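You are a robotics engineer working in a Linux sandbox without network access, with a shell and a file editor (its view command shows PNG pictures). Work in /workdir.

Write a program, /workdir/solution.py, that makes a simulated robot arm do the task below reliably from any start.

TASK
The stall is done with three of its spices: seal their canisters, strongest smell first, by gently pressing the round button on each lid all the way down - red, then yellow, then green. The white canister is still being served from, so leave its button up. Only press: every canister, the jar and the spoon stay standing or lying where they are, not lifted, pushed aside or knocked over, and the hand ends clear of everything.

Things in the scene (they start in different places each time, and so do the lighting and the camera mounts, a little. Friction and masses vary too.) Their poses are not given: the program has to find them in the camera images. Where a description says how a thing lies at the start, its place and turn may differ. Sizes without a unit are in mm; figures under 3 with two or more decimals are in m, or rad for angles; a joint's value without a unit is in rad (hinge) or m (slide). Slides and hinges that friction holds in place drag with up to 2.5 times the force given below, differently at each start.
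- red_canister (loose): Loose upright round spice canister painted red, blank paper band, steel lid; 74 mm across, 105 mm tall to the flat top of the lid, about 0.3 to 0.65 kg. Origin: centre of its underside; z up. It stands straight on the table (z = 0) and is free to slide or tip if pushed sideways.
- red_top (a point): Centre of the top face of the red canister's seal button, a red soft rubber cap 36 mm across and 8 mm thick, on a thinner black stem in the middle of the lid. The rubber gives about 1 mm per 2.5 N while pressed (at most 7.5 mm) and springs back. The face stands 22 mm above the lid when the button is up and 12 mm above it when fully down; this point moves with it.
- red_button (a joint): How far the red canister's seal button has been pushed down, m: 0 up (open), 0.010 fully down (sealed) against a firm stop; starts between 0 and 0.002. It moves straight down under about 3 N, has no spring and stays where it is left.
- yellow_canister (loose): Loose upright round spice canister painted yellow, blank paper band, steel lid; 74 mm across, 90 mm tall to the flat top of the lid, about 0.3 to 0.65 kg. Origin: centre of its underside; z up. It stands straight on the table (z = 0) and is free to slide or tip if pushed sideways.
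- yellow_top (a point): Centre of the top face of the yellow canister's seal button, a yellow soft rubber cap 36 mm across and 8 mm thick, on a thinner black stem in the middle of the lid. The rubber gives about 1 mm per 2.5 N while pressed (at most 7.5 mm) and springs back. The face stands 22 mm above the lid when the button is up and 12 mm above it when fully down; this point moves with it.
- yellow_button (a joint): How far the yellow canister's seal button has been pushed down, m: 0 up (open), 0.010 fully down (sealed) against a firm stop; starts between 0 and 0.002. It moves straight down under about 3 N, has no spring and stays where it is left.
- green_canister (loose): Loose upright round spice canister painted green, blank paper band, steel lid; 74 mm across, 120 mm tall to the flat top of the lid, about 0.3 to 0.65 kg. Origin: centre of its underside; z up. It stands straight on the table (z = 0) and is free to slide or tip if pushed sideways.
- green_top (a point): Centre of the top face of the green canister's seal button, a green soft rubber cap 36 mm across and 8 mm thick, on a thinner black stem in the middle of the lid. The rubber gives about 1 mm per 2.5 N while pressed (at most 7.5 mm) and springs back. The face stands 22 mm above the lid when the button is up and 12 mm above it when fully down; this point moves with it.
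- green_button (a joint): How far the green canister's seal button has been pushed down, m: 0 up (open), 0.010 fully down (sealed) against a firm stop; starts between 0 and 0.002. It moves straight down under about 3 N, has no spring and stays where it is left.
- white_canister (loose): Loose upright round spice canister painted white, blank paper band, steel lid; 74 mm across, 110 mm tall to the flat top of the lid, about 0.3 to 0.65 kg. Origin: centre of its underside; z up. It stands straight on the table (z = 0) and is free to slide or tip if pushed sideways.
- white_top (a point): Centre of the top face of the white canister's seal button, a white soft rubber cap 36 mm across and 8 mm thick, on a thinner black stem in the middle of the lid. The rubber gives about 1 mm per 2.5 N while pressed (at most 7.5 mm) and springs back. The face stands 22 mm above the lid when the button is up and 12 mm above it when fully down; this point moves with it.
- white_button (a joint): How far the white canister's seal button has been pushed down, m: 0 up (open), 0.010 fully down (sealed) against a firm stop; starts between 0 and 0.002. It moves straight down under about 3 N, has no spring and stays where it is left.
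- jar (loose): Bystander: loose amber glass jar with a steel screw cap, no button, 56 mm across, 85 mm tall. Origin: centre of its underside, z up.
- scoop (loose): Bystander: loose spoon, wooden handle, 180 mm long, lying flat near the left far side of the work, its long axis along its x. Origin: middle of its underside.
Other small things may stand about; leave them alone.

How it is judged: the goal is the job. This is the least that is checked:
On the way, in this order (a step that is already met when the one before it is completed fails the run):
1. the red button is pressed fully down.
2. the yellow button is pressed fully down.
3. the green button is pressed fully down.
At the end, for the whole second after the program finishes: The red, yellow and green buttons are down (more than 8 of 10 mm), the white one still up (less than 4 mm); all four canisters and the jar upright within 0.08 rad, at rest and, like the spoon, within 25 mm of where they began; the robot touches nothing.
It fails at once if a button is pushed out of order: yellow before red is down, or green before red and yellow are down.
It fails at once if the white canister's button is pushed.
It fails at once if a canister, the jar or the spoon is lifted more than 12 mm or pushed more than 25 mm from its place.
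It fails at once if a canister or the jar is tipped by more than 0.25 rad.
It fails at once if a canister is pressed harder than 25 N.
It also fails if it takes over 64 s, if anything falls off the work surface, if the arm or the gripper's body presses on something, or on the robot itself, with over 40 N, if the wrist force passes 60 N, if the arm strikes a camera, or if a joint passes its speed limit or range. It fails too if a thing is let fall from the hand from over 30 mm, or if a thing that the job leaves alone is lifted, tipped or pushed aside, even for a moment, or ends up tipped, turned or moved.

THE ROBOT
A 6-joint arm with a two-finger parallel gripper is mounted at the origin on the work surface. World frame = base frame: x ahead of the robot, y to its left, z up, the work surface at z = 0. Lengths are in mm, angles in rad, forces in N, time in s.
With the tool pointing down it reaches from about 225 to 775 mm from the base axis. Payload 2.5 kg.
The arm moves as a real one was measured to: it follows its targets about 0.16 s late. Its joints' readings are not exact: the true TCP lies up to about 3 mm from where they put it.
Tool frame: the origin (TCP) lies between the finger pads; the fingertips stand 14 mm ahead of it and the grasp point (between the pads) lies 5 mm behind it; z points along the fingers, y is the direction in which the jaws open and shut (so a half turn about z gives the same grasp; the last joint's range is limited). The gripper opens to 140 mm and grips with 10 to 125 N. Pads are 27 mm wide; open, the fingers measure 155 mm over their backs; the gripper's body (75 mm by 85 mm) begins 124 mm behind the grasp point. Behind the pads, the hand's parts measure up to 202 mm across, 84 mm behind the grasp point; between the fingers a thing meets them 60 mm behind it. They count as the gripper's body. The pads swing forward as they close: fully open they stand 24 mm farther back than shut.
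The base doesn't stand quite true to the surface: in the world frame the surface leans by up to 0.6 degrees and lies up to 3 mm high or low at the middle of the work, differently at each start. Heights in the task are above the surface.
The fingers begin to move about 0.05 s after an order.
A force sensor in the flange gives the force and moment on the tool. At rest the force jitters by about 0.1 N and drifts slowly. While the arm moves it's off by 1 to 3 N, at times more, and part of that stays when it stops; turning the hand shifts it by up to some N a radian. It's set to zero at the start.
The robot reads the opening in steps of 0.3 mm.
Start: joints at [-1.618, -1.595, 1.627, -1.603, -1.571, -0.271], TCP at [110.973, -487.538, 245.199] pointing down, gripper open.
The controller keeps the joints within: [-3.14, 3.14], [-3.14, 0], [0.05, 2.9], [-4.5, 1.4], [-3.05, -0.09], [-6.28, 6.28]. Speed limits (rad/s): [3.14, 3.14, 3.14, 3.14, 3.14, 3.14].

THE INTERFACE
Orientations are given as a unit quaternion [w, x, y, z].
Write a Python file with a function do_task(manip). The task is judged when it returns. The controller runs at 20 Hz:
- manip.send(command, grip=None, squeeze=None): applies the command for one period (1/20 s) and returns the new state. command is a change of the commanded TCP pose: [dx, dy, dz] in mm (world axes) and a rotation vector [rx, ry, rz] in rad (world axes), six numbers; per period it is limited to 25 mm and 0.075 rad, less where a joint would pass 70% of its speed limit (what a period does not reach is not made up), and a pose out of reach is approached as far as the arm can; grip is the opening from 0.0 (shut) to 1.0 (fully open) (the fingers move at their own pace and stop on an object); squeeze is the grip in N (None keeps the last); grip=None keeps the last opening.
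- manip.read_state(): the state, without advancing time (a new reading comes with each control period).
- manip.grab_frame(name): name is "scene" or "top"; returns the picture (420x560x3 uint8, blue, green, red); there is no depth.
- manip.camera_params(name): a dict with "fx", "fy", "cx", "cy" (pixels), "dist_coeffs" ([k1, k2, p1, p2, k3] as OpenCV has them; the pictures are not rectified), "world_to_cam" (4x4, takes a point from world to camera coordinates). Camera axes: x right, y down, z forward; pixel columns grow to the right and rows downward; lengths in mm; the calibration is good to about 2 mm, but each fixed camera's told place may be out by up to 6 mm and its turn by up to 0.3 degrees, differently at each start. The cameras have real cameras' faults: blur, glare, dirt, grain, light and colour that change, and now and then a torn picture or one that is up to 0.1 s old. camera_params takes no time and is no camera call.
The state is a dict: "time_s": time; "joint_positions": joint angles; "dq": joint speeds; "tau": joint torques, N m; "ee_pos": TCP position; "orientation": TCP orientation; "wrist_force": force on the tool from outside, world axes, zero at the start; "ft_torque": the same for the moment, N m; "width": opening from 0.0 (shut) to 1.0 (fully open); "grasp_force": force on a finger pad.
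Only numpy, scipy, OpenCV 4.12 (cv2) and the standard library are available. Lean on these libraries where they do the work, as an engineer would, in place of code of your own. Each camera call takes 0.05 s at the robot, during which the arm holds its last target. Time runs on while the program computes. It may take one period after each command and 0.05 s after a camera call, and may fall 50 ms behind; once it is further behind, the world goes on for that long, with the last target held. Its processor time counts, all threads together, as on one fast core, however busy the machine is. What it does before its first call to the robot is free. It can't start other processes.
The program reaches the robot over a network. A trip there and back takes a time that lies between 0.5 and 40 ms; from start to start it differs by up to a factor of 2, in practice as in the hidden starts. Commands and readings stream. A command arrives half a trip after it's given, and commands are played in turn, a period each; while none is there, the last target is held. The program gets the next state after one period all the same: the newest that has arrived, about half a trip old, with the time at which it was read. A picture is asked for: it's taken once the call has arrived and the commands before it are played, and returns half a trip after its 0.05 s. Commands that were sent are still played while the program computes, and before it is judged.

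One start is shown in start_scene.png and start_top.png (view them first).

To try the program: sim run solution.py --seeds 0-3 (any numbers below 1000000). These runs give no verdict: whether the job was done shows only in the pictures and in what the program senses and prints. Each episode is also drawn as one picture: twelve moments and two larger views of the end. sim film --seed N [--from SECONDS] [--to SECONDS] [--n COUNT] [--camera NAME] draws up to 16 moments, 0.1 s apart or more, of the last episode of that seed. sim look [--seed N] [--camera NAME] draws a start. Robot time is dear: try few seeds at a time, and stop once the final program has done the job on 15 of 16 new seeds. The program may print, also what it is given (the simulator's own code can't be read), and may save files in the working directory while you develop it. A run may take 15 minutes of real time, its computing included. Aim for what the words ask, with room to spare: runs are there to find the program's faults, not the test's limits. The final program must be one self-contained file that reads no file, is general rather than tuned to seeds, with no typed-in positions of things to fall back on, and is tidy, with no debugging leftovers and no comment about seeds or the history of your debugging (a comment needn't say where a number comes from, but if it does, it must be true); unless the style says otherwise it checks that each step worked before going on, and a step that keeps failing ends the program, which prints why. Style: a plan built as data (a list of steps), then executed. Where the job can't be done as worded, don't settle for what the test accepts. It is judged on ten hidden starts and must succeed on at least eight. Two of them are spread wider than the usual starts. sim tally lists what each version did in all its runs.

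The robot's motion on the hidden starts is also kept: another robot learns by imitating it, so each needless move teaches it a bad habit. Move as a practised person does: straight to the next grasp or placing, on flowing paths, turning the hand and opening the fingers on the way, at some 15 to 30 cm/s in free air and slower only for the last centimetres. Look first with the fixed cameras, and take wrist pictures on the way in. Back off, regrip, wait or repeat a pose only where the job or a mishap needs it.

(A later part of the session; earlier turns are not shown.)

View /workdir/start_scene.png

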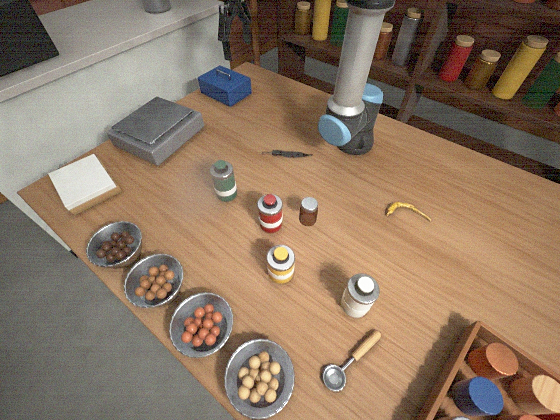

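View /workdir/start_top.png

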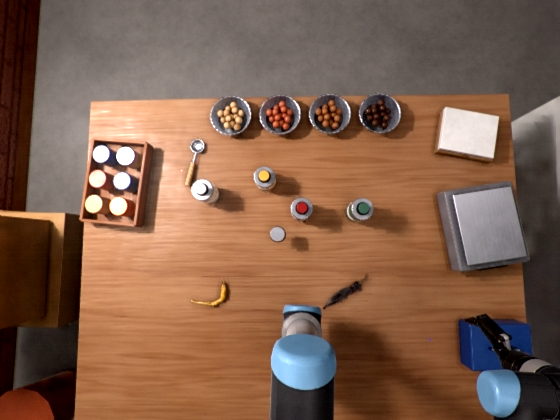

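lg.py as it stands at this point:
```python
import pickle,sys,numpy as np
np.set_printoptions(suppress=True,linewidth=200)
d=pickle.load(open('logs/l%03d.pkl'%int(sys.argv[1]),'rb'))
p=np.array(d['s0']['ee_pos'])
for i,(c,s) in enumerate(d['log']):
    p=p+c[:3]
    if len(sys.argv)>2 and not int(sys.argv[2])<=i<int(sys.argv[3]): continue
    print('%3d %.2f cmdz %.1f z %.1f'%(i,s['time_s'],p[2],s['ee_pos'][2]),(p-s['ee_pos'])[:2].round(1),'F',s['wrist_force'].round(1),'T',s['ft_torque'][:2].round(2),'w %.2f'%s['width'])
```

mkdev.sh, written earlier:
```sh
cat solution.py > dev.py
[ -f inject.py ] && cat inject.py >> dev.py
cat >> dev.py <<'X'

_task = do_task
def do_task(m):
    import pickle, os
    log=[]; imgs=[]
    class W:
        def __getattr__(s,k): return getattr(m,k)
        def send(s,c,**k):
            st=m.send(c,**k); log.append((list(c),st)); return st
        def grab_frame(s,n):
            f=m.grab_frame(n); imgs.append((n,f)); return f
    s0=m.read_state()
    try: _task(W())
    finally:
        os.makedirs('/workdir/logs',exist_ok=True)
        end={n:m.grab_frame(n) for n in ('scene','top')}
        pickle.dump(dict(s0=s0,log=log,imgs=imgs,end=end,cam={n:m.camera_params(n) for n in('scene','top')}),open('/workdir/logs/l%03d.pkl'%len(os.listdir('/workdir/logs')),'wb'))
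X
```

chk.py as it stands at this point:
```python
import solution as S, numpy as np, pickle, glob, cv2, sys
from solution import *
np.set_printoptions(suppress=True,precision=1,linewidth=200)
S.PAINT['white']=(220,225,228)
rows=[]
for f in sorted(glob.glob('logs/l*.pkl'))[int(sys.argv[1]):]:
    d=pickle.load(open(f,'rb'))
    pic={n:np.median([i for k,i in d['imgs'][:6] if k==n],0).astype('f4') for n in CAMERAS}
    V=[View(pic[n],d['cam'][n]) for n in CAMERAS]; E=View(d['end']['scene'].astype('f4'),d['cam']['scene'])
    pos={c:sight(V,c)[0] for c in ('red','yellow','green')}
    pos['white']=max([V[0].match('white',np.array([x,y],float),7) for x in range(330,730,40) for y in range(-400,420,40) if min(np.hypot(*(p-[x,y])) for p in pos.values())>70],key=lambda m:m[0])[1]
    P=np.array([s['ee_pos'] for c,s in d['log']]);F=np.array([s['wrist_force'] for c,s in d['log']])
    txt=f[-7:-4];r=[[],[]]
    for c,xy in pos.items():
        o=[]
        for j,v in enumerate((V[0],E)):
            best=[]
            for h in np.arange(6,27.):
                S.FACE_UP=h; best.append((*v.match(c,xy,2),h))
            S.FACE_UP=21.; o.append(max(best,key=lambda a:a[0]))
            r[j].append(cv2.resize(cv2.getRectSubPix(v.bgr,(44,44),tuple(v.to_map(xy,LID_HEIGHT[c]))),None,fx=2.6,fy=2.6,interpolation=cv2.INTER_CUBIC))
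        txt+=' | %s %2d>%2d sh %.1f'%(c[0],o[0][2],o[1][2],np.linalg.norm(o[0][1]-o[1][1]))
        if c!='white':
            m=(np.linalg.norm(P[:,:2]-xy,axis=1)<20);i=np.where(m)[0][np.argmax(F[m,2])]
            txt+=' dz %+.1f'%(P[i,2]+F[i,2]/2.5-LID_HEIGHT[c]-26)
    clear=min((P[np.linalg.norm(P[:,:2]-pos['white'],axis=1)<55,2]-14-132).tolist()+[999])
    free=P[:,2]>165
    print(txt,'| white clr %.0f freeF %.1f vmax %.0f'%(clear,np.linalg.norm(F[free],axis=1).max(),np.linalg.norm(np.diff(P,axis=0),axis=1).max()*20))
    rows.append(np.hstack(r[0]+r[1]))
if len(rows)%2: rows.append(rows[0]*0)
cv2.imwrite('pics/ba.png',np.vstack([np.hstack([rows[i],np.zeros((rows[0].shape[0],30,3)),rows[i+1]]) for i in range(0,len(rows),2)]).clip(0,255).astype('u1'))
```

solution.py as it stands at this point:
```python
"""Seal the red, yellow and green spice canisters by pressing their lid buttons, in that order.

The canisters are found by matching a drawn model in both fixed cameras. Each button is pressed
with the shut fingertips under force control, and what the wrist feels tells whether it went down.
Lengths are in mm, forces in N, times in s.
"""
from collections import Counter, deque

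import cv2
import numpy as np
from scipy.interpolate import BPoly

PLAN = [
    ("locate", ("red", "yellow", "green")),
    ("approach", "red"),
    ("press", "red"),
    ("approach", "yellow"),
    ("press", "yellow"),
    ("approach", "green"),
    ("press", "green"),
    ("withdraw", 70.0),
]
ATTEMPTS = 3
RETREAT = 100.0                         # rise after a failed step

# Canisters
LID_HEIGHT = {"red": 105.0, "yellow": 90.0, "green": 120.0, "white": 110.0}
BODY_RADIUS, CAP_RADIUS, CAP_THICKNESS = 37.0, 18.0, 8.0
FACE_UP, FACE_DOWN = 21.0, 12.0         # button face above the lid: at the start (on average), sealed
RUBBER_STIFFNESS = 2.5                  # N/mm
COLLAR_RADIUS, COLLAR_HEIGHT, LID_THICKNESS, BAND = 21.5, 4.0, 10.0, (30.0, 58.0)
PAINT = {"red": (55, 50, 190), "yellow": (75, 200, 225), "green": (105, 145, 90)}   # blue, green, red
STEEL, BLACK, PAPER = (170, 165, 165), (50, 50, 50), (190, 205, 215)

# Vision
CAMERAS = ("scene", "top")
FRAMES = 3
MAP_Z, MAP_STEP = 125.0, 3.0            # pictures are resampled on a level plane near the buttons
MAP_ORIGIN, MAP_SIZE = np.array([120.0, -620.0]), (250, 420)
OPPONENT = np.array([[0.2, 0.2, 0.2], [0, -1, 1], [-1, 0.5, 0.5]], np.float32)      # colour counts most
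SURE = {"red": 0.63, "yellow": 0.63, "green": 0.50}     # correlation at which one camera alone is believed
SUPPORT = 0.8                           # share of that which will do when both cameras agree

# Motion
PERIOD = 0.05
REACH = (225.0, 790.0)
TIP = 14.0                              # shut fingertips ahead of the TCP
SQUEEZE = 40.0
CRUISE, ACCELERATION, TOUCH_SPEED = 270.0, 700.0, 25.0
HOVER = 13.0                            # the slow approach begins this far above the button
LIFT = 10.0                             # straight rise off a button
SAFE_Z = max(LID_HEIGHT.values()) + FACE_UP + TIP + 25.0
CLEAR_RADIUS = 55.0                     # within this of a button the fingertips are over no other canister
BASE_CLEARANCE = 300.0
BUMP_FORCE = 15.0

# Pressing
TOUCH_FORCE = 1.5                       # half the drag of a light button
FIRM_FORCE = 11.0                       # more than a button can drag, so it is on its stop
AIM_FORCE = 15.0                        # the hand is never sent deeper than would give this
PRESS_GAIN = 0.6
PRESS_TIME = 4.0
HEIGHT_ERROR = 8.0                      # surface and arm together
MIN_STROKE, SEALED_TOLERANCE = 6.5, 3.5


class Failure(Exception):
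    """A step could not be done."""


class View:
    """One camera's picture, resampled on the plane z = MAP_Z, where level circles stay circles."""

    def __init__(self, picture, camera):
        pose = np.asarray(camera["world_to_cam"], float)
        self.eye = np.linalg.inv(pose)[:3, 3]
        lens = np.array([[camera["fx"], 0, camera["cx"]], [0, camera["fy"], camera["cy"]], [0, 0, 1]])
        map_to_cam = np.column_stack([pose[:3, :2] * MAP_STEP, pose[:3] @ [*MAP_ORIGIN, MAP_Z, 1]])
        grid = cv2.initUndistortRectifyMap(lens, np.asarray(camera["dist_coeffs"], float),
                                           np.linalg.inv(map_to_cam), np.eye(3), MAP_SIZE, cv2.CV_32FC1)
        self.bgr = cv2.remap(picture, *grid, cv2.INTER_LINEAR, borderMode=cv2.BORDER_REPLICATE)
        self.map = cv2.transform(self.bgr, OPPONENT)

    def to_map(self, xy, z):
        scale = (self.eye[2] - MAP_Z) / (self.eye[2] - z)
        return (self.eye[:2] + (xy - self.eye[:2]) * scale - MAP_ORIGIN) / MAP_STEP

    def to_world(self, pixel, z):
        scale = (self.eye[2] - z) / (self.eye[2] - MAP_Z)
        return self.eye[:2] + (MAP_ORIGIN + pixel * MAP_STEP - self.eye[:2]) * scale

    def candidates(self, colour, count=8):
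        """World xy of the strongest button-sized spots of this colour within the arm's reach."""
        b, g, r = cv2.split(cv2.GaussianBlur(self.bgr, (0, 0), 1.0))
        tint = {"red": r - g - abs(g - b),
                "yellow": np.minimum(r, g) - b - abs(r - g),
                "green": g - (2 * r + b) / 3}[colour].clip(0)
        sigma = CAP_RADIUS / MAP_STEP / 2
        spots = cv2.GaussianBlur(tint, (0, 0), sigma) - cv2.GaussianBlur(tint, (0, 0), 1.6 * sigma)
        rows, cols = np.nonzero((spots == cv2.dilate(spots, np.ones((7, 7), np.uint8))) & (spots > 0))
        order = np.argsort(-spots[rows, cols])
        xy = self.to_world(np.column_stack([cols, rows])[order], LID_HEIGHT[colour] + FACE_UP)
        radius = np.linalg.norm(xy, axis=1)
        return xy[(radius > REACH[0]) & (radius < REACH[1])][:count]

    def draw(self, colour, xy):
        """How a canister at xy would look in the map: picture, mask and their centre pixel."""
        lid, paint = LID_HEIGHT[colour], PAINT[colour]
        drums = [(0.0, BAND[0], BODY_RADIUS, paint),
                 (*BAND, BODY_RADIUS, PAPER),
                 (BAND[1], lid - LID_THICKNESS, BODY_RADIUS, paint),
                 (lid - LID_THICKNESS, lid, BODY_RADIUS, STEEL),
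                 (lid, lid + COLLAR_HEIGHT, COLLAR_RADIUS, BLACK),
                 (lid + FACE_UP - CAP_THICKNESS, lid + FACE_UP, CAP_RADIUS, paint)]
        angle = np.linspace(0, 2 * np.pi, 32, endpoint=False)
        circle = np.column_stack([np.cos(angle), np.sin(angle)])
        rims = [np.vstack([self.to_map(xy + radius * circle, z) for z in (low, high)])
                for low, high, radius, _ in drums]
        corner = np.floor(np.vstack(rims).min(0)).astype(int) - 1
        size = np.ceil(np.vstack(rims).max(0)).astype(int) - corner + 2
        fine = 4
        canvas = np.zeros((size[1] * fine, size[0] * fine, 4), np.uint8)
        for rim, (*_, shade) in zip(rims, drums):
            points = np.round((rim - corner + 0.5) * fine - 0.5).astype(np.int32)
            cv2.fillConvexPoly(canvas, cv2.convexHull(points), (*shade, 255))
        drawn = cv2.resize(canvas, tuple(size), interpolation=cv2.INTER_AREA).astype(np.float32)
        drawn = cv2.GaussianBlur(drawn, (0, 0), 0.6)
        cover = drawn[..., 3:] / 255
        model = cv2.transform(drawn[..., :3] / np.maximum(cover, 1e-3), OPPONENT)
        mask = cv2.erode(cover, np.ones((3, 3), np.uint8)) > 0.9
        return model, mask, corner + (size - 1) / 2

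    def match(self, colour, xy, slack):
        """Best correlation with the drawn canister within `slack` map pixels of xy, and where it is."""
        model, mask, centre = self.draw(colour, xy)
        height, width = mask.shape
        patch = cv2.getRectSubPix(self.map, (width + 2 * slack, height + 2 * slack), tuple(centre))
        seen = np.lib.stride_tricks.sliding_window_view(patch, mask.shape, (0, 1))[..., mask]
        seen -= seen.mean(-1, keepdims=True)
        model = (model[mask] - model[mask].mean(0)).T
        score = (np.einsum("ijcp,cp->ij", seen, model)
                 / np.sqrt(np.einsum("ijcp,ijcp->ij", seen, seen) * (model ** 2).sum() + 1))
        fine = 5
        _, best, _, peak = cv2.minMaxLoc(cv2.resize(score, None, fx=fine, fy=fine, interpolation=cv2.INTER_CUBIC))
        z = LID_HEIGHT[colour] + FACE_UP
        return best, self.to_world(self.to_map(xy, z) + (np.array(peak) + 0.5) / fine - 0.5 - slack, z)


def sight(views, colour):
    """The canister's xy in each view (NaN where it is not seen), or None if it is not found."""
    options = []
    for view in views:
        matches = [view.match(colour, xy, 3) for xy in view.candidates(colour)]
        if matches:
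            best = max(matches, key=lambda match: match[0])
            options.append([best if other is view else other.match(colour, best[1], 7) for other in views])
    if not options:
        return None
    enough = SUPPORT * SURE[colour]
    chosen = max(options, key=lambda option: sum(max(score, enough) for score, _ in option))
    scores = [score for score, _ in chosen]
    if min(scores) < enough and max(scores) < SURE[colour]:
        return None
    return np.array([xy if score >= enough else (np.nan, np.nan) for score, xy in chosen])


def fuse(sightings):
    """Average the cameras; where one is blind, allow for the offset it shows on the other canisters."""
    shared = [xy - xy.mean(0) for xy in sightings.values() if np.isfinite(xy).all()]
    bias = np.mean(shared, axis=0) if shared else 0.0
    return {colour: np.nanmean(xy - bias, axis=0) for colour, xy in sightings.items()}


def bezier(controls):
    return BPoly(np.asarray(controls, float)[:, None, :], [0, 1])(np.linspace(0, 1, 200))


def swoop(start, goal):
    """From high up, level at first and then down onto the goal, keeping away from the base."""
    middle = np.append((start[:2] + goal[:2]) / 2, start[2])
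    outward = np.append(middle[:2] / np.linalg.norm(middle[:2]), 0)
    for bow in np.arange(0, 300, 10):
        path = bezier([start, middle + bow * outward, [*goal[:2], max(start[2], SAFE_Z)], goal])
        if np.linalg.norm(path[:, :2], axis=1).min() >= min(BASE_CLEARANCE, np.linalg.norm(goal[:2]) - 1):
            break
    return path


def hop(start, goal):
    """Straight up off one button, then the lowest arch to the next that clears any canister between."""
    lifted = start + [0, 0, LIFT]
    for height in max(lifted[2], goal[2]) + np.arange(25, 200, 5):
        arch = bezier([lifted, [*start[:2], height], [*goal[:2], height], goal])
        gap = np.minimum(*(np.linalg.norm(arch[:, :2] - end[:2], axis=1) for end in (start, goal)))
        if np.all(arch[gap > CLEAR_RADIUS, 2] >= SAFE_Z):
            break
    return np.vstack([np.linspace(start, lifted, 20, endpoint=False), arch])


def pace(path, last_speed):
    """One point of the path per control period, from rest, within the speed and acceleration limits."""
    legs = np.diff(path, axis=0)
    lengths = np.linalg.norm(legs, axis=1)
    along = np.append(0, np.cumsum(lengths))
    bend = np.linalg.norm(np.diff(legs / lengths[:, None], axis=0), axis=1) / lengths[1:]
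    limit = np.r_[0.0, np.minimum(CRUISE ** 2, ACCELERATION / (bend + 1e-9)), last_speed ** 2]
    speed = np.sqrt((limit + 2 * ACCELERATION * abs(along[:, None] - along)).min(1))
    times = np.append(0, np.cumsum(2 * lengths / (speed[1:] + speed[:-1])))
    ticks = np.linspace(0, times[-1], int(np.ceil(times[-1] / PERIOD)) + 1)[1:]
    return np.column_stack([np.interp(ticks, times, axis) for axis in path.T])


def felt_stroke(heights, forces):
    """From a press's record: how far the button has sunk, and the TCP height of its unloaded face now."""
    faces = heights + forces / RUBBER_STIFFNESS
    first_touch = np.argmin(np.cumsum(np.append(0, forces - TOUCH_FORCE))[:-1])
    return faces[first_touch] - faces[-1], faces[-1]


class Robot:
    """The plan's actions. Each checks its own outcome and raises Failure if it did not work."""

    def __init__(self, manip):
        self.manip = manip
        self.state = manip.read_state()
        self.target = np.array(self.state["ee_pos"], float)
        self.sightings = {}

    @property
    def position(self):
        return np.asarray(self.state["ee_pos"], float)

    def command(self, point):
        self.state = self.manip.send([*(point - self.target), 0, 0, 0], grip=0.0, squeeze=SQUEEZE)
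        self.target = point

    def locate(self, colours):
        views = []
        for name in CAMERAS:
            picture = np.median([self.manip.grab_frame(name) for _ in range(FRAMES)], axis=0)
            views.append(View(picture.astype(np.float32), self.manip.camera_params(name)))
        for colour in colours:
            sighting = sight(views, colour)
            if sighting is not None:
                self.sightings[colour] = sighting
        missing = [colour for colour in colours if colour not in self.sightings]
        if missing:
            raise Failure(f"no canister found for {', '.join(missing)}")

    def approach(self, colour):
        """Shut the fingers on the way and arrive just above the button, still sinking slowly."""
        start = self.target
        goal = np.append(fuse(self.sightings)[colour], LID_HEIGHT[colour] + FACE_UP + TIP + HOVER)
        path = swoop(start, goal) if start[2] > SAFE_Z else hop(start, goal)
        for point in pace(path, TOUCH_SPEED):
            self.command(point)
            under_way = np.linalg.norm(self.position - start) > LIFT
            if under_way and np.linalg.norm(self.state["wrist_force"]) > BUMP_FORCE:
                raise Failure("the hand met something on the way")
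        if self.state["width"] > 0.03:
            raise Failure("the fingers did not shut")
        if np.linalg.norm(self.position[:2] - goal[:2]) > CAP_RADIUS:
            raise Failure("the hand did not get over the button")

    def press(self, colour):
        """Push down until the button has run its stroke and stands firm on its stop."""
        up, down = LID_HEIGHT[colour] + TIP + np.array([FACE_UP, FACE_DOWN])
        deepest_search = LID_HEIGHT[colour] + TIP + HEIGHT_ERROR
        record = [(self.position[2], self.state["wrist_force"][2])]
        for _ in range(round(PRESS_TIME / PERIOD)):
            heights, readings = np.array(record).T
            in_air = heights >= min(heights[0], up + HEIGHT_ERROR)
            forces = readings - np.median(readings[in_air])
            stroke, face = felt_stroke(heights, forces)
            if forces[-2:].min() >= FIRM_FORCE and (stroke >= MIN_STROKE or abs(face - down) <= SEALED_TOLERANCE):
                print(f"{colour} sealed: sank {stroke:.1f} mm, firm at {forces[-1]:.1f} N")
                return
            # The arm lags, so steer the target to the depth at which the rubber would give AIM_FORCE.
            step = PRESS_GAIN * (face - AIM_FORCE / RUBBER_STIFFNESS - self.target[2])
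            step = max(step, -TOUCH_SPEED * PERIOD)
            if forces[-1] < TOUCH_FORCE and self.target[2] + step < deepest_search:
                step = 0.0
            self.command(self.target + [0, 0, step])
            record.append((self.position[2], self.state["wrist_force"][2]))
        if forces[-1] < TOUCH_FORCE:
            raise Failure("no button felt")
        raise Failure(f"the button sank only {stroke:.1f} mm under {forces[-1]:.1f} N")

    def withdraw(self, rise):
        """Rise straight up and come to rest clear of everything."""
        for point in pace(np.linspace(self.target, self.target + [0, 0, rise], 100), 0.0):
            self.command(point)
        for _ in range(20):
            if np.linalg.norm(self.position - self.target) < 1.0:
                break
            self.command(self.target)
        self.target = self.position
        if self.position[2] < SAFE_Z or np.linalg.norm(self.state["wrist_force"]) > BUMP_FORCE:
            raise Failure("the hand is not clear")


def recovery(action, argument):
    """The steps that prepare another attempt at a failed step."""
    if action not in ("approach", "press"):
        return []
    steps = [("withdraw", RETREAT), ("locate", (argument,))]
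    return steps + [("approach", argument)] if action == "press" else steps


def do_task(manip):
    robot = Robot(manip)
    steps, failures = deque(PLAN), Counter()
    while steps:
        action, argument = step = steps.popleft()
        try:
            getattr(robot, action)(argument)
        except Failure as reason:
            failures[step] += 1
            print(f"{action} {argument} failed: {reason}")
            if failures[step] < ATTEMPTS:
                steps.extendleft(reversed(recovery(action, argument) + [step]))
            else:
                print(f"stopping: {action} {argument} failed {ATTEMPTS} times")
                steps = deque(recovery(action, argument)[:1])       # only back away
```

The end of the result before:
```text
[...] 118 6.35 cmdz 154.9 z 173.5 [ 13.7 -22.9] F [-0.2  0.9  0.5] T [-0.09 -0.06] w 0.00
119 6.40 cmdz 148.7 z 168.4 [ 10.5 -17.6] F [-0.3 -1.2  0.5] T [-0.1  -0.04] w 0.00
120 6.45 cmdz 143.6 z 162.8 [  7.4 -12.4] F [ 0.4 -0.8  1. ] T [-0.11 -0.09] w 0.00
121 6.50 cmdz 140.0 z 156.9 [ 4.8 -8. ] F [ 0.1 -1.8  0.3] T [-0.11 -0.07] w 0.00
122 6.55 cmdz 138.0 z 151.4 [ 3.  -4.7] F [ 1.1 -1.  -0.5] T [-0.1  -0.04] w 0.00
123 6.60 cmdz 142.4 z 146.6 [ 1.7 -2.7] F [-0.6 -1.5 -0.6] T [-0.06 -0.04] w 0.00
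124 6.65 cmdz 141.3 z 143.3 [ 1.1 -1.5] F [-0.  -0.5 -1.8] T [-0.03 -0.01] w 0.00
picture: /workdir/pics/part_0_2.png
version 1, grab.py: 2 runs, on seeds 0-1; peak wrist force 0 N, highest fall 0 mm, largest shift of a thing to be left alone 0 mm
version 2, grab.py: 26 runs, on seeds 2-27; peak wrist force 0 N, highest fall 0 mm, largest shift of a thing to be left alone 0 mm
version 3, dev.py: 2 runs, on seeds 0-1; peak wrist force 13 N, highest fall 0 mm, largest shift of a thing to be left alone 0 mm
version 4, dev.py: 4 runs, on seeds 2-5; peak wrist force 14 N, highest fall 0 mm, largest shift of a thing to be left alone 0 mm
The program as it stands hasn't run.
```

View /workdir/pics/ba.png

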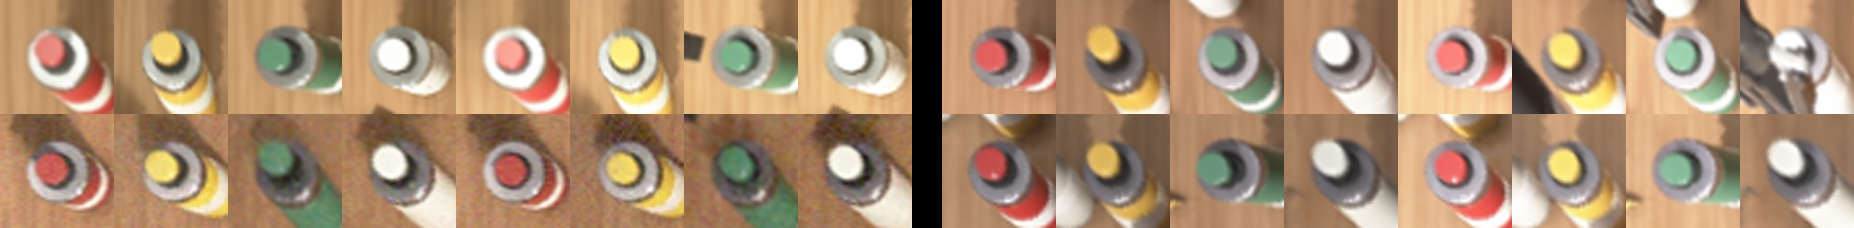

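```bash
cd /workdir; python3 - <<'E'
s=open('solution.py').read()
a=s.index("            # The arm lags"); b=s.index("            self.command(self.target + [0, 0, step])")
s=s[:a]+'''            if in_air[-1]:
                step = -creep
            elif forces[-1] < TOUCH_FORCE and self.target[2] <= deepest_search:
                step = 0.0
            else:
                # The arm lags, so steer the target to the depth at which the rubber would give AIM_FORCE.
                aim = face - AIM_FORCE / RUBBER_STIFFNESS
                step = np.clip(PRESS_GAIN * (aim - self.target[2]), -creep, creep if forces[-1] > AIM_FORCE else 0.0)
'''+s[b:]
s=s.replace('''        record = [(self.position[2]''','''        creep = TOUCH_SPEED * PERIOD
        record = [(self.position[2]''',1)
s=s.replace('''        deepest_search = LID_HEIGHT[colour] + TIP + HEIGHT_ERROR
''','''        deepest_search = LID_HEIGHT[colour] + TIP + HEIGHT_ERROR        # keeps a miss off the lid
''')
s=s.replace('''            in_air = heights >= min(heights[0], up + HEIGHT_ERROR)
            forces = readings - np.median(readings[in_air])
''','''            in_air = heights > up + HEIGHT_ERROR
            forces = readings - np.median(readings[:max(in_air.sum(), 1)])
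''')
open('solution.py','w').write(s)
E
cat > inject.py <<'E'

_View=View
class View(_View):
    def __init__(s,p,c):
        if c['fx']<300: p=p*0+255
        _View.__init__(s,p,c)
E
sh mkdev.sh; rm -r logs; sim run dev.py --seeds 6
cat > inject.py <<'E'

_loc=Robot.locate
def _l(s,cs):
    _loc(s,cs)
    if len(cs)==3: s.sightings['yellow']=s.sightings['yellow']+[-75,0]
Robot.locate=_l
_press=Robot.press; _n=[0]
def _p(s,c):
    _press(s,c)
    if c=='green' and not _n[0]:
        _n[0]=1; raise Failure('injected')
Robot.press=_p
E
sh mkdev.sh; sim run dev.py --seeds 0; rm inject.py; python3 chk.py 0; python3 lg.py 0 45 100 | cut -c1-70
```

View /workdir/pics/part_0_2.png

```text
seed 6: ran (13.85 s)
  peaks (forces smoothed over 0.04 s; joint_speed as a share of its limit): {'wrist_N': 12.62, 'joint_speed': 0.26}
  printed:
    red sealed: sank 10.1 mm, firm at 12.0 N
    yellow sealed: sank 8.5 mm, firm at 11.9 N
    green sealed: sank 9.9 mm, firm at 11.9 N
seed 6 drawn, picture: /workdir/pics/film_35_6.png
1 run
seed 0: ran (34.19 s, 0.07 s of it while the program computed)
  peaks (forces smoothed over 0.04 s; joint_speed as a share of its limit): {'wrist_N': 12.6, 'joint_speed': 0.2}
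  printed:
    red sealed: sank 8.2 mm, firm at 11.8 N
    press yellow failed: no button felt
    yellow sealed: sank 8.2 mm, firm at 11.1 N
    green sealed: sank 8.7 mm, firm at 11.5 N
    press green failed: injected
    press green failed: the button sank only 0.2 mm under 10.2 N
    press green failed: the button sank only 0.3 mm under 10.5 N
    stopping: press green failed 3 times
seed 0 drawn, picture: /workdir/pics/film_36_0.png
1 run
000 | r 26>11 sh 1.2 dz +2.9 | y 22>12 sh 0.0 dz +2.3 | g 23>11 sh 0.0 dz +1.4 | w 26> 7 sh 8.5 | white clr 999 freeF 3.3 vmax 268
001 | r 22>12 sh 0.0 dz +1.7 | y 19>13 sh 0.6 dz +3.3 | g 22>16 sh 0.6 dz +0.7 | w 21>22 sh 0.8 | white clr 999 freeF 3.4 vmax 269
 45 2.74 cmdz 227.6 z 232.6 [22.5 42. ] F [ 0.1 -0.5 -0.7] T [-0.03  0
 46 2.79 cmdz 225.8 z 231.4 [22.5 42. ] F [-0.3 -1.1  0.5] T [-0.01  0
 47 2.84 cmdz 223.9 z 230.0 [22.5 42. ] F [-1.2 -0.8  0.8] T [0.01 0.0
 48 2.89 cmdz 221.8 z 228.5 [22.4 41.9] F [-2.1 -1.4 -0.8] T [-0.01  0
 49 2.94 cmdz 219.5 z 226.8 [22.4 41.8] F [-1.4 -1.6 -1.5] T [-0.01  0
 50 2.99 cmdz 216.9 z 225.0 [22.3 41.7] F [-1.5 -0.6  0.7] T [0.03 0.0
 51 3.04 cmdz 213.9 z 223.0 [22.3 41.6] F [-1.1  0.8  0.3] T [0.03 0.0
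 52 3.09 cmdz 210.6 z 220.7 [22.1 41.4] F [0.3 0.7 0.7] T [-0.01  0.03
 53 3.14 cmdz 206.9 z 218.2 [22.  41.1] F [0.4 2.  0.9] T [0.02 0.01] 
 54 3.19 cmdz 202.5 z 215.4 [21.8 40.8] F [-0.2  1.2  1.3] T [0.   0.0
 55 3.24 cmdz 197.4 z 212.3 [21.5 40.2] F [-0.4  0.   1.5] T [0.02 0.0
 56 3.29 cmdz 191.3 z 208.6 [21.  39.3] F [-0.9 -0.8 -0.1] T [-0.01  0
 57 3.34 cmdz 184.6 z 204.4 [19.6 36.9] F [-0.3  1.6  1.4] T [0.02 0.0
 58 3.39 cmdz 177.7 z 199.6 [17.3 32.7] F [0.1 0.7 0.5] T [ 0.09 -0.01
 59 3.44 cmdz 170.8 z 193.9 [14.3 27.3] F [0.1 1.1 1.7] T [ 0.09 -0.  
 60 3.49 cmdz 164.3 z 187.8 [11.  21.2] F [-0.3  0.9  0.1] T [ 0.14 -0
 61 3.54 cmdz 158.9 z 181.2 [ 7.8 15.1] F [-0.3 -0.5 -0.8] T [ 0.14 -0
 62 3.59 cmdz 155.1 z 174.6 [5.1 9.9] F [-0.8  0.6  0.3] T [ 0.15 -0.0
 63 3.64 cmdz 153.0 z 168.4 [3.1 6. ] F [-0.9  0.6 -0.5] T [ 0.11 -0.0
 64 3.69 cmdz 151.8 z 163.1 [1.8 3.4] F [-0.9  0.7 -0.2] T [ 0.11 -0. 
 65 3.74 cmdz 150.5 z 158.9 [1.1 1.9] F [-0.4 -0.  -0.7] T [0.07 0.02]
 66 3.79 cmdz 149.2 z 155.8 [0.7 1. ] F [-0.5  0.   0.2] T [0.05 0.03]
 67 3.84 cmdz 148.0 z 153.6 [0.4 0.6] F [-0.4 -0.6 -0.7] T [0.02 0.01]
 68 3.89 cmdz 146.8 z 151.9 [0.2 0.3] F [-0.2  0.6 -0. ] T [0.03 0.01]
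 69 3.94 cmdz 145.5 z 150.3 [0.1 0.2] F [-0.2  1.2 -0.8] T [0.04 0.  ]
 70 3.99 cmdz 144.2 z 148.9 [0.1 0.1] F [-0.8  0.5  0. ] T [0.01 0.03]
 71 4.04 cmdz 143.0 z 147.5 [0. 0.] F [-0.2  0.1  0.3] T [0.04 0.04] w
 72 4.09 cmdz 142.3 z 146.2 [0. 0.] F [-0.3 -0.4  0.3] T [0.02 0.04] w
 73 4.14 cmdz 141.2 z 145.0 [0. 0.] F [-0.2  0.   0.6] T [0.02 0.04] w
 74 4.19 cmdz 140.1 z 143.9 [0. 0.] F [0.3 0.2 0.4] T [0.03 0.02] w 0.
 75 4.24 cmdz 138.9 z 142.9 [-0. -0.] F [-0.5 -0.   2.8] T [0.04 0.31]
 76 4.29 cmdz 138.4 z 141.9 [-0. -0.] F [-1.7 -0.1  3.8] T [0.   0.49]
 77 4.34 cmdz 137.9 z 140.8 [-0. -0.] F [-1.5  0.2  3.4] T [0.01 0.47]
 78 4.39 cmdz 137.0 z 139.9 [-0. -0.] F [-1.9  0.2  2.8] T [0.01 0.46]
 79 4.44 cmdz 135.9 z 139.1 [-0. -0.] F [-2.  -0.3  3.4] T [0.   0.49]
 80 4.49 cmdz 135.1 z 138.4 [-0. -0.] F [-1.4 -0.9  2.5] T [-0.02  0.5
 81 4.54 cmdz 134.2 z 137.5 [-0. -0.] F [-1.9 -0.6  3.8] T [0.01 0.54]
 82 4.59 cmdz 133.6 z 136.6 [-0. -0.] F [-2.2 -1.   4. ] T [0.01 0.6 ]
 83 4.64 cmdz 132.8 z 135.7 [ 0. -0.] F [-1.9 -0.3  3.3] T [0.02 0.55]
 84 4.69 cmdz 131.9 z 134.9 [ 0. -0.] F [-2.3 -0.4  3.5] T [0.03 0.54]
 85 4.74 cmdz 131.0 z 134.1 [ 0. -0.] F [-2.3 -0.2  3.5] T [0.03 0.58]
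 86 4.79 cmdz 130.2 z 133.3 [ 0. -0.] F [-2.3 -0.6  3.8] T [0.02 0.6 ]
 87 4.84 cmdz 129.5 z 132.5 [ 0. -0.] F [-2.1  0.2  3.9] T [0.05 0.65]
 88 4.89 cmdz 128.7 z 131.7 [-0. -0.] F [-2.9  0.4  5.7] T [0.05 0.89]
 89 4.94 cmdz 128.4 z 131.0 [-0. -0.] F [-3.7 -0.2  7.9] T [0.03 1.1 ]
 90 4.99 cmdz 128.3 z 130.3 [-0.1 -0. ] F [-4.6 -0.5  9.1] T [0.02 1.3
 91 5.04 cmdz 128.2 z 129.8 [-0.1 -0.1] F [-4.9  0.  10.5] T [0.02 1.4
 92 5.09 cmdz 128.1 z 129.4 [-0.1 -0.1] F [-5.2 -0.5 11.1] T [-0.02  1
 93 5.14 cmdz 128.0 z 129.2 [-0.2 -0.1] F [-5.2 -0.3 11.6] T [0.02 1.5
 94 5.19 cmdz 128.9 z 129.0 [-0.2 -0.1] F [-5.1 -0.3 12.1] T [-0.    1
 95 5.24 cmdz 131.4 z 129.0 [-0.2 -0.1] F [-5.3 -0.7 12.3] T [-0.02  1
 96 5.29 cmdz 135.6 z 129.2 [-0.1 -0.1] F [-4.9 -0.2 11.5] T [0.   1.4
 97 5.34 cmdz 141.4 z 130.2 [ 0.  -0.1] F [-4.   0.2  8.2] T [0.02 1.1
 98 5.39 cmdz 148.8 z 132.3 [ 1.3 -0.6] F [-1.8  0.2  3.2] T [0.04 0.4
 99 5.44 cmdz 156.0 z 135.5 [ 3.9 -1.6] F [ 0.2  0.6 -1. ] T [0.02 0.0
```

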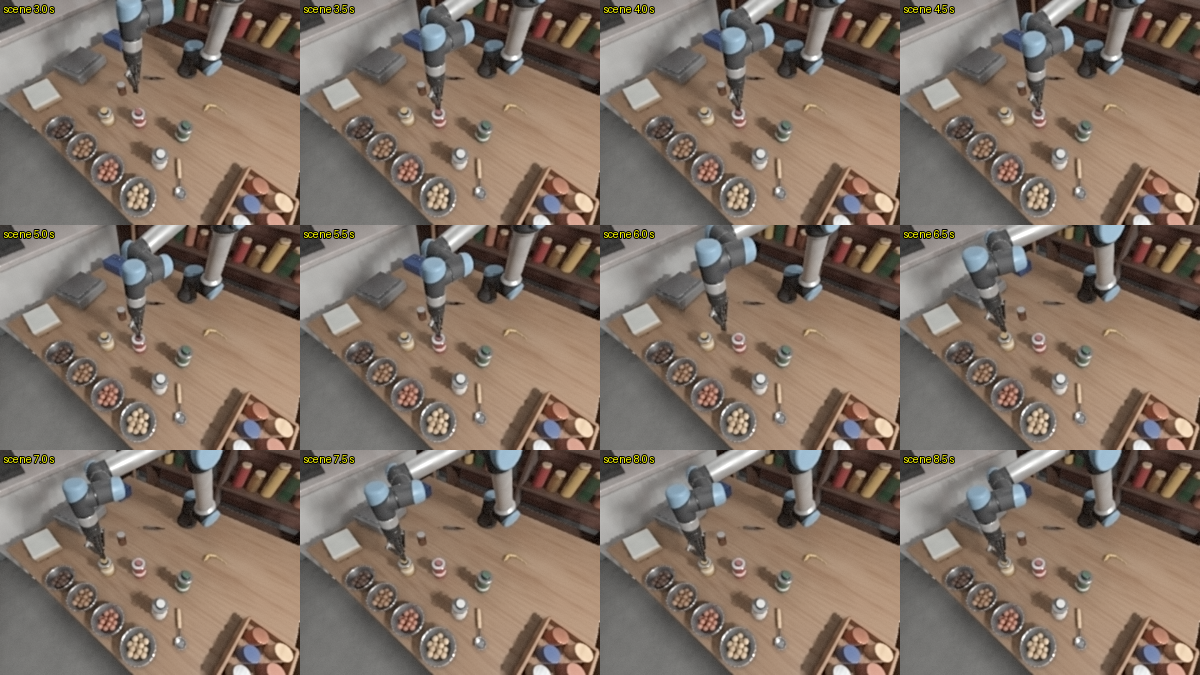

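View /workdir/pics/ba.png

View /workdir/pics/film_35_6.png

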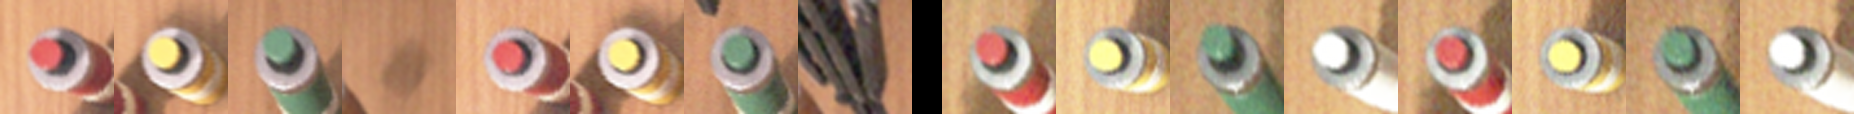

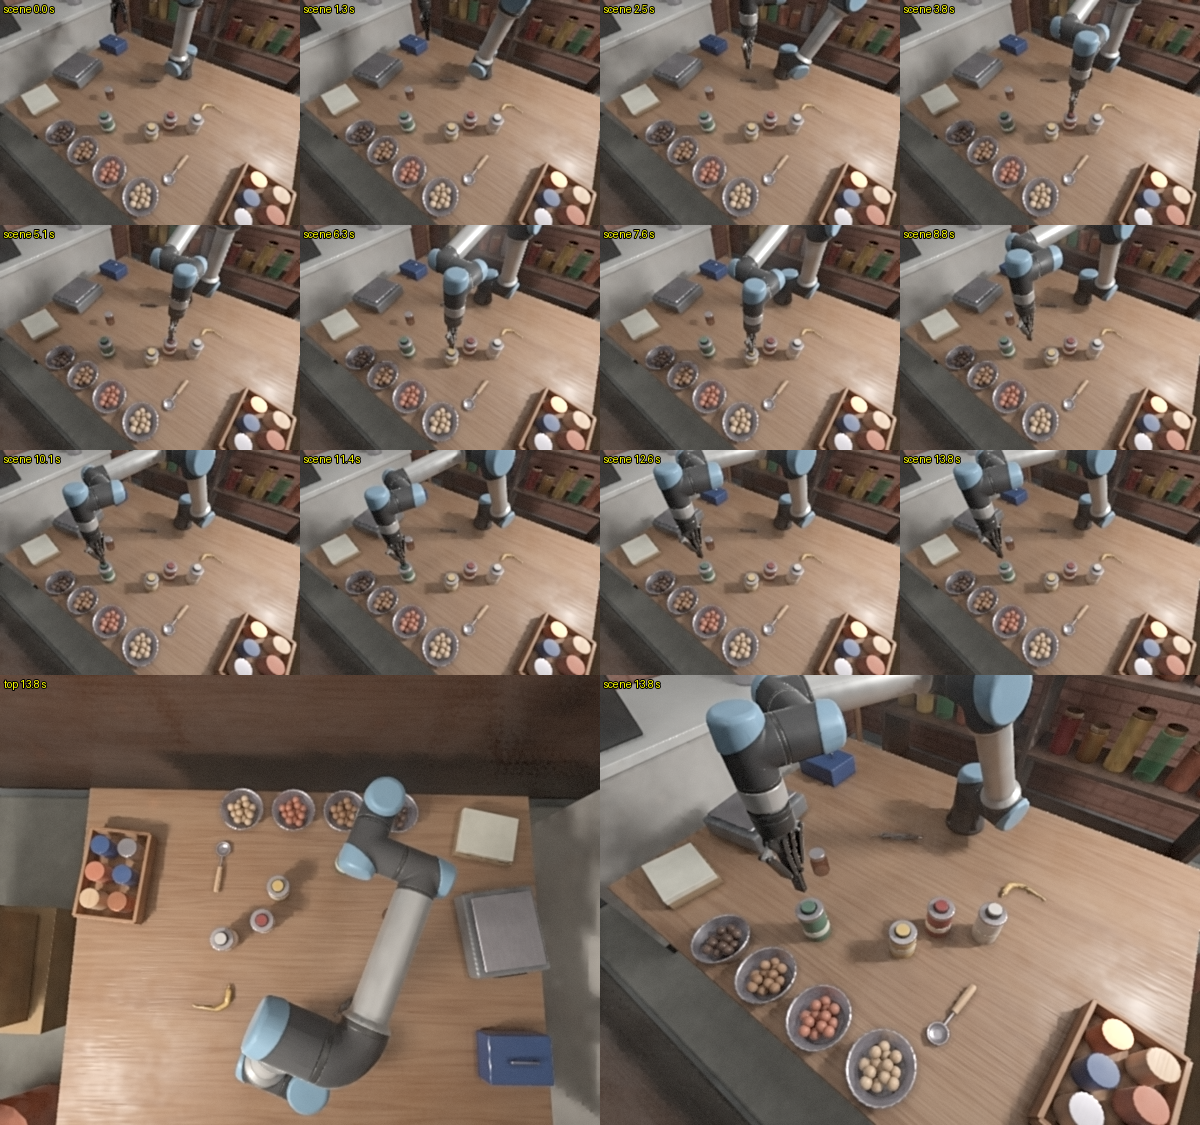

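```bash
cd /workdir; python3 - <<'E'
s=open('solution.py').read()
a=s.index("                step = np.clip(PRESS_GAIN"); b=s.index("            self.command(self.target + [0, 0, step])")
s=s[:a]+'''                step = max(PRESS_GAIN * (aim - self.target[2]), -creep)
                if forces[-1] < FIRM_FORCE:
                    step = min(step, -SLOWEST_PRESS * PERIOD)
'''+s[b:]
s=s.replace('''AIM_FORCE = 15.0                        # the hand is never sent deeper than would give this
PRESS_GAIN = 0.6
''','''AIM_FORCE = 15.0                        # well below the 25 N that a canister may take
PRESS_GAIN, SLOWEST_PRESS = 0.6, 2.0
''')
s=s.replace('''            self.command(self.target)
        self.target = self.position
''','''            self.command(self.target)
        else:
            self.target = self.position     # the controller cut some move short
''')
open('solution.py','w').write(s)
c=open('chk.py').read()
c=c.replace("key=lambda m:m[0])[1]\n","key=lambda m:m[0]+V[1].match('white',m[1],6)[0])[1]\n",1).replace("'white']=(220,225,228)","'white']=(215,222,225)")
open('chk.py','w').write(c)
E
cat > inject.py <<'E'

_View=View
class View(_View):
    def __init__(s,p,c):
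        if c['fx']>300: p=p*0+255
        _View.__init__(s,p,c)
_press=Robot.press; _n=[0]
def _p(s,c):
    _press(s,c)
    if c=='green' and not _n[0]:
        _n[0]=1; raise Failure('injected')
Robot.press=_p
E
sh mkdev.sh; rm -r logs; sim run dev.py --seeds 1; rm inject.py;  python3 chk.py 0; sed -n '/^class Robot/,$p' solution.py
```

```text
seed 1: ran (17.45 s)
  peaks (forces smoothed over 0.04 s; joint_speed as a share of its limit): {'wrist_N': 13.29, 'joint_speed': 0.2}
  printed:
    red sealed: sank 9.5 mm, firm at 11.7 N
    yellow sealed: sank 9.7 mm, firm at 11.5 N
    green sealed: sank 10.1 mm, firm at 11.6 N
    press green failed: injected
    green sealed: sank -0.0 mm, firm at 11.6 N
seed 1 drawn, picture: /workdir/pics/film_37_1.png
1 run
000 | r 24>14 sh 0.0 dz +0.4 | y 19> 8 sh 0.6 dz -0.4 | g 21> 9 sh 0.0 dz -1.4 | w 17>26 sh 5.4 | white clr 55 freeF 3.6 vmax 267
class Robot:
    """The plan's actions. Each checks its own outcome and raises Failure if it did not work."""

    def __init__(self, manip):
        self.manip = manip
        self.state = manip.read_state()
        self.target = np.array(self.state["ee_pos"], float)
        self.sightings = {}

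    @property
    def position(self):
        return np.asarray(self.state["ee_pos"], float)

    def command(self, point):
        self.state = self.manip.send([*(point - self.target), 0, 0, 0], grip=0.0, squeeze=SQUEEZE)
        self.target = point

    def locate(self, colours):
        views = []
        for name in CAMERAS:
            picture = np.median([self.manip.grab_frame(name) for _ in range(FRAMES)], axis=0)
            views.append(View(picture.astype(np.float32), self.manip.camera_params(name)))
        for colour in colours:
            sighting = sight(views, colour)
            if sighting is not None:
                self.sightings[colour] = sighting
        missing = [colour for colour in colours if colour not in self.sightings]
        if missing:
            raise Failure(f"no canister found for {', '.join(missing)}")

    def approach(self, colour):
        """Shut the fingers on the way and arrive just above the button, still sinking slowly."""
        start = self.target
        goal = np.append(fuse(self.sightings)[colour], LID_HEIGHT[colour] + FACE_UP + TIP + HOVER)
        path = swoop(start, goal) if start[2] > SAFE_Z else hop(start, goal)
        for point in pace(path, TOUCH_SPEED):
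            self.command(point)
            under_way = np.linalg.norm(self.position - start) > LIFT
            if under_way and np.linalg.norm(self.state["wrist_force"]) > BUMP_FORCE:
                raise Failure("the hand met something on the way")
        if self.state["width"] > 0.03:
            raise Failure("the fingers did not shut")
        if np.linalg.norm(self.position[:2] - goal[:2]) > CAP_RADIUS:
            raise Failure("the hand did not get over the button")

    def press(self, colour):
        """Push down until the button has run its stroke and stands firm on its stop."""
        up, down = LID_HEIGHT[colour] + TIP + np.array([FACE_UP, FACE_DOWN])
        deepest_search = LID_HEIGHT[colour] + TIP + HEIGHT_ERROR        # keeps a miss off the lid
        creep = TOUCH_SPEED * PERIOD
        record = [(self.position[2], self.state["wrist_force"][2])]
        for _ in range(round(PRESS_TIME / PERIOD)):
            heights, readings = np.array(record).T
            in_air = heights > up + HEIGHT_ERROR
            forces = readings - np.median(readings[:max(in_air.sum(), 1)])
            stroke, face = felt_stroke(heights, forces)
            if forces[-2:].min() >= FIRM_FORCE and (stroke >= MIN_STROKE or abs(face - down) <= SEALED_TOLERANCE):
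                print(f"{colour} sealed: sank {stroke:.1f} mm, firm at {forces[-1]:.1f} N")
                return
            if in_air[-1]:
                step = -creep
            elif forces[-1] < TOUCH_FORCE and self.target[2] <= deepest_search:
                step = 0.0
            else:
                # The arm lags, so steer the target to the depth at which the rubber would give AIM_FORCE.
                aim = face - AIM_FORCE / RUBBER_STIFFNESS
                step = max(PRESS_GAIN * (aim - self.target[2]), -creep)
                if forces[-1] < FIRM_FORCE:
                    step = min(step, -SLOWEST_PRESS * PERIOD)
            self.command(self.target + [0, 0, step])
            record.append((self.position[2], self.state["wrist_force"][2]))
        if forces[-1] < TOUCH_FORCE:
            raise Failure("no button felt")
        raise Failure(f"the button sank only {stroke:.1f} mm under {forces[-1]:.1f} N")

    def withdraw(self, rise):
        """Rise straight up and come to rest clear of everything."""
        for point in pace(np.linspace(self.target, self.target + [0, 0, rise], 100), 0.0):
            self.command(point)
        for _ in range(20):
            if np.linalg.norm(self.position - self.target) < 1.0:
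                break
            self.command(self.target)
        else:
            self.target = self.position     # the controller cut some move short
        if self.position[2] < SAFE_Z or np.linalg.norm(self.state["wrist_force"]) > BUMP_FORCE:
            raise Failure("the hand is not clear")


def recovery(action, argument):
    """The steps that prepare another attempt at a failed step."""
    if action not in ("approach", "press"):
        return []
    steps = [("withdraw", RETREAT), ("locate", (argument,))]
    return steps + [("approach", argument)] if action == "press" else steps


def do_task(manip):
    robot = Robot(manip)
    steps, failures = deque(PLAN), Counter()
    while steps:
        action, argument = step = steps.popleft()
        try:
            getattr(robot, action)(argument)
        except Failure as reason:
            failures[step] += 1
            print(f"{action} {argument} failed: {reason}")
            if failures[step] < ATTEMPTS:
                steps.extendleft(reversed(recovery(action, argument) + [step]))
            else:
                print(f"stopping: {action} {argument} failed {ATTEMPTS} times")
                steps = deque(recovery(action, argument)[:1])       # only back away
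```

```bash
cd /workdir; cat > t7.py <<'E'
from solution import *
from scipy.signal import lfilter
rng=np.random.default_rng(0);R=[]
def lag(P,start,delay=3):
    P=np.vstack([np.tile(start,(delay,1)),P]);a=np.exp(-.05/.085)
    return (lfilter([1-a],[1,-a],P-start,axis=0)+start)[:len(P)-delay]
for k in range(600):
    while True:
        xy={c:rng.uniform([300,-420],[730,420]) for c in LID_HEIGHT};v=np.array(list(xy.values()))
        D=np.linalg.norm(v[:,None]-v,axis=2)+np.eye(4)*999
        if D.min()>95 and np.linalg.norm(v,axis=1).max()<770 and (k%2 or D.min()<130):break
    start=np.array([111,-487.5,245.2]);prev=None
    for c in('red','yellow','green'):
        goal=np.append(xy[c],LID_HEIGHT[c]+FACE_UP+TIP+HOVER)
        P=pace(swoop(start,goal) if start[2]>SAFE_Z else hop(start,goal),25);n=len(P)
        P=np.vstack([P,goal-np.outer(np.arange(1,14),[0,0,1.25])]);Q=lag(P,start)
        clr=min([(Q[np.linalg.norm(Q[:,:2]-xy[o],axis=1)<45,2]-TIP-LID_HEIGHT[o]-22).min(initial=99) for o in xy if o not in(c,prev)])
        i=np.argmax((np.arange(len(Q))>=n)&(Q[:,2]<goal[2]-HOVER+6))
        R.append((np.linalg.norm(Q[n-1,:2]-xy[c]),np.linalg.norm(Q[i,:2]-xy[c]),clr,np.linalg.norm(P[:,:2],axis=1).min(),np.abs(np.diff(P,axis=0)).max(),P[:,2].max() if prev else 200))
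        start=np.append(xy[c],LID_HEIGHT[c]+TIP+6);prev=c
print('lag at end, lag at contact, clearance, min radius, max step, apex');print(np.percentile(R,[0,50,100],axis=0).round(1))
E
python3 t7.py
```

View /workdir/pics/ba.png

```text
lag at end, lag at contact, clearance, min radius, max step, apex
[[  4.    0.   26.4 300.1   8.  156.3]
 [ 10.4   0.   99.  446.8  12.  200. ]
 [ 15.9   0.   99.  722.8  13.5 237.9]]
```

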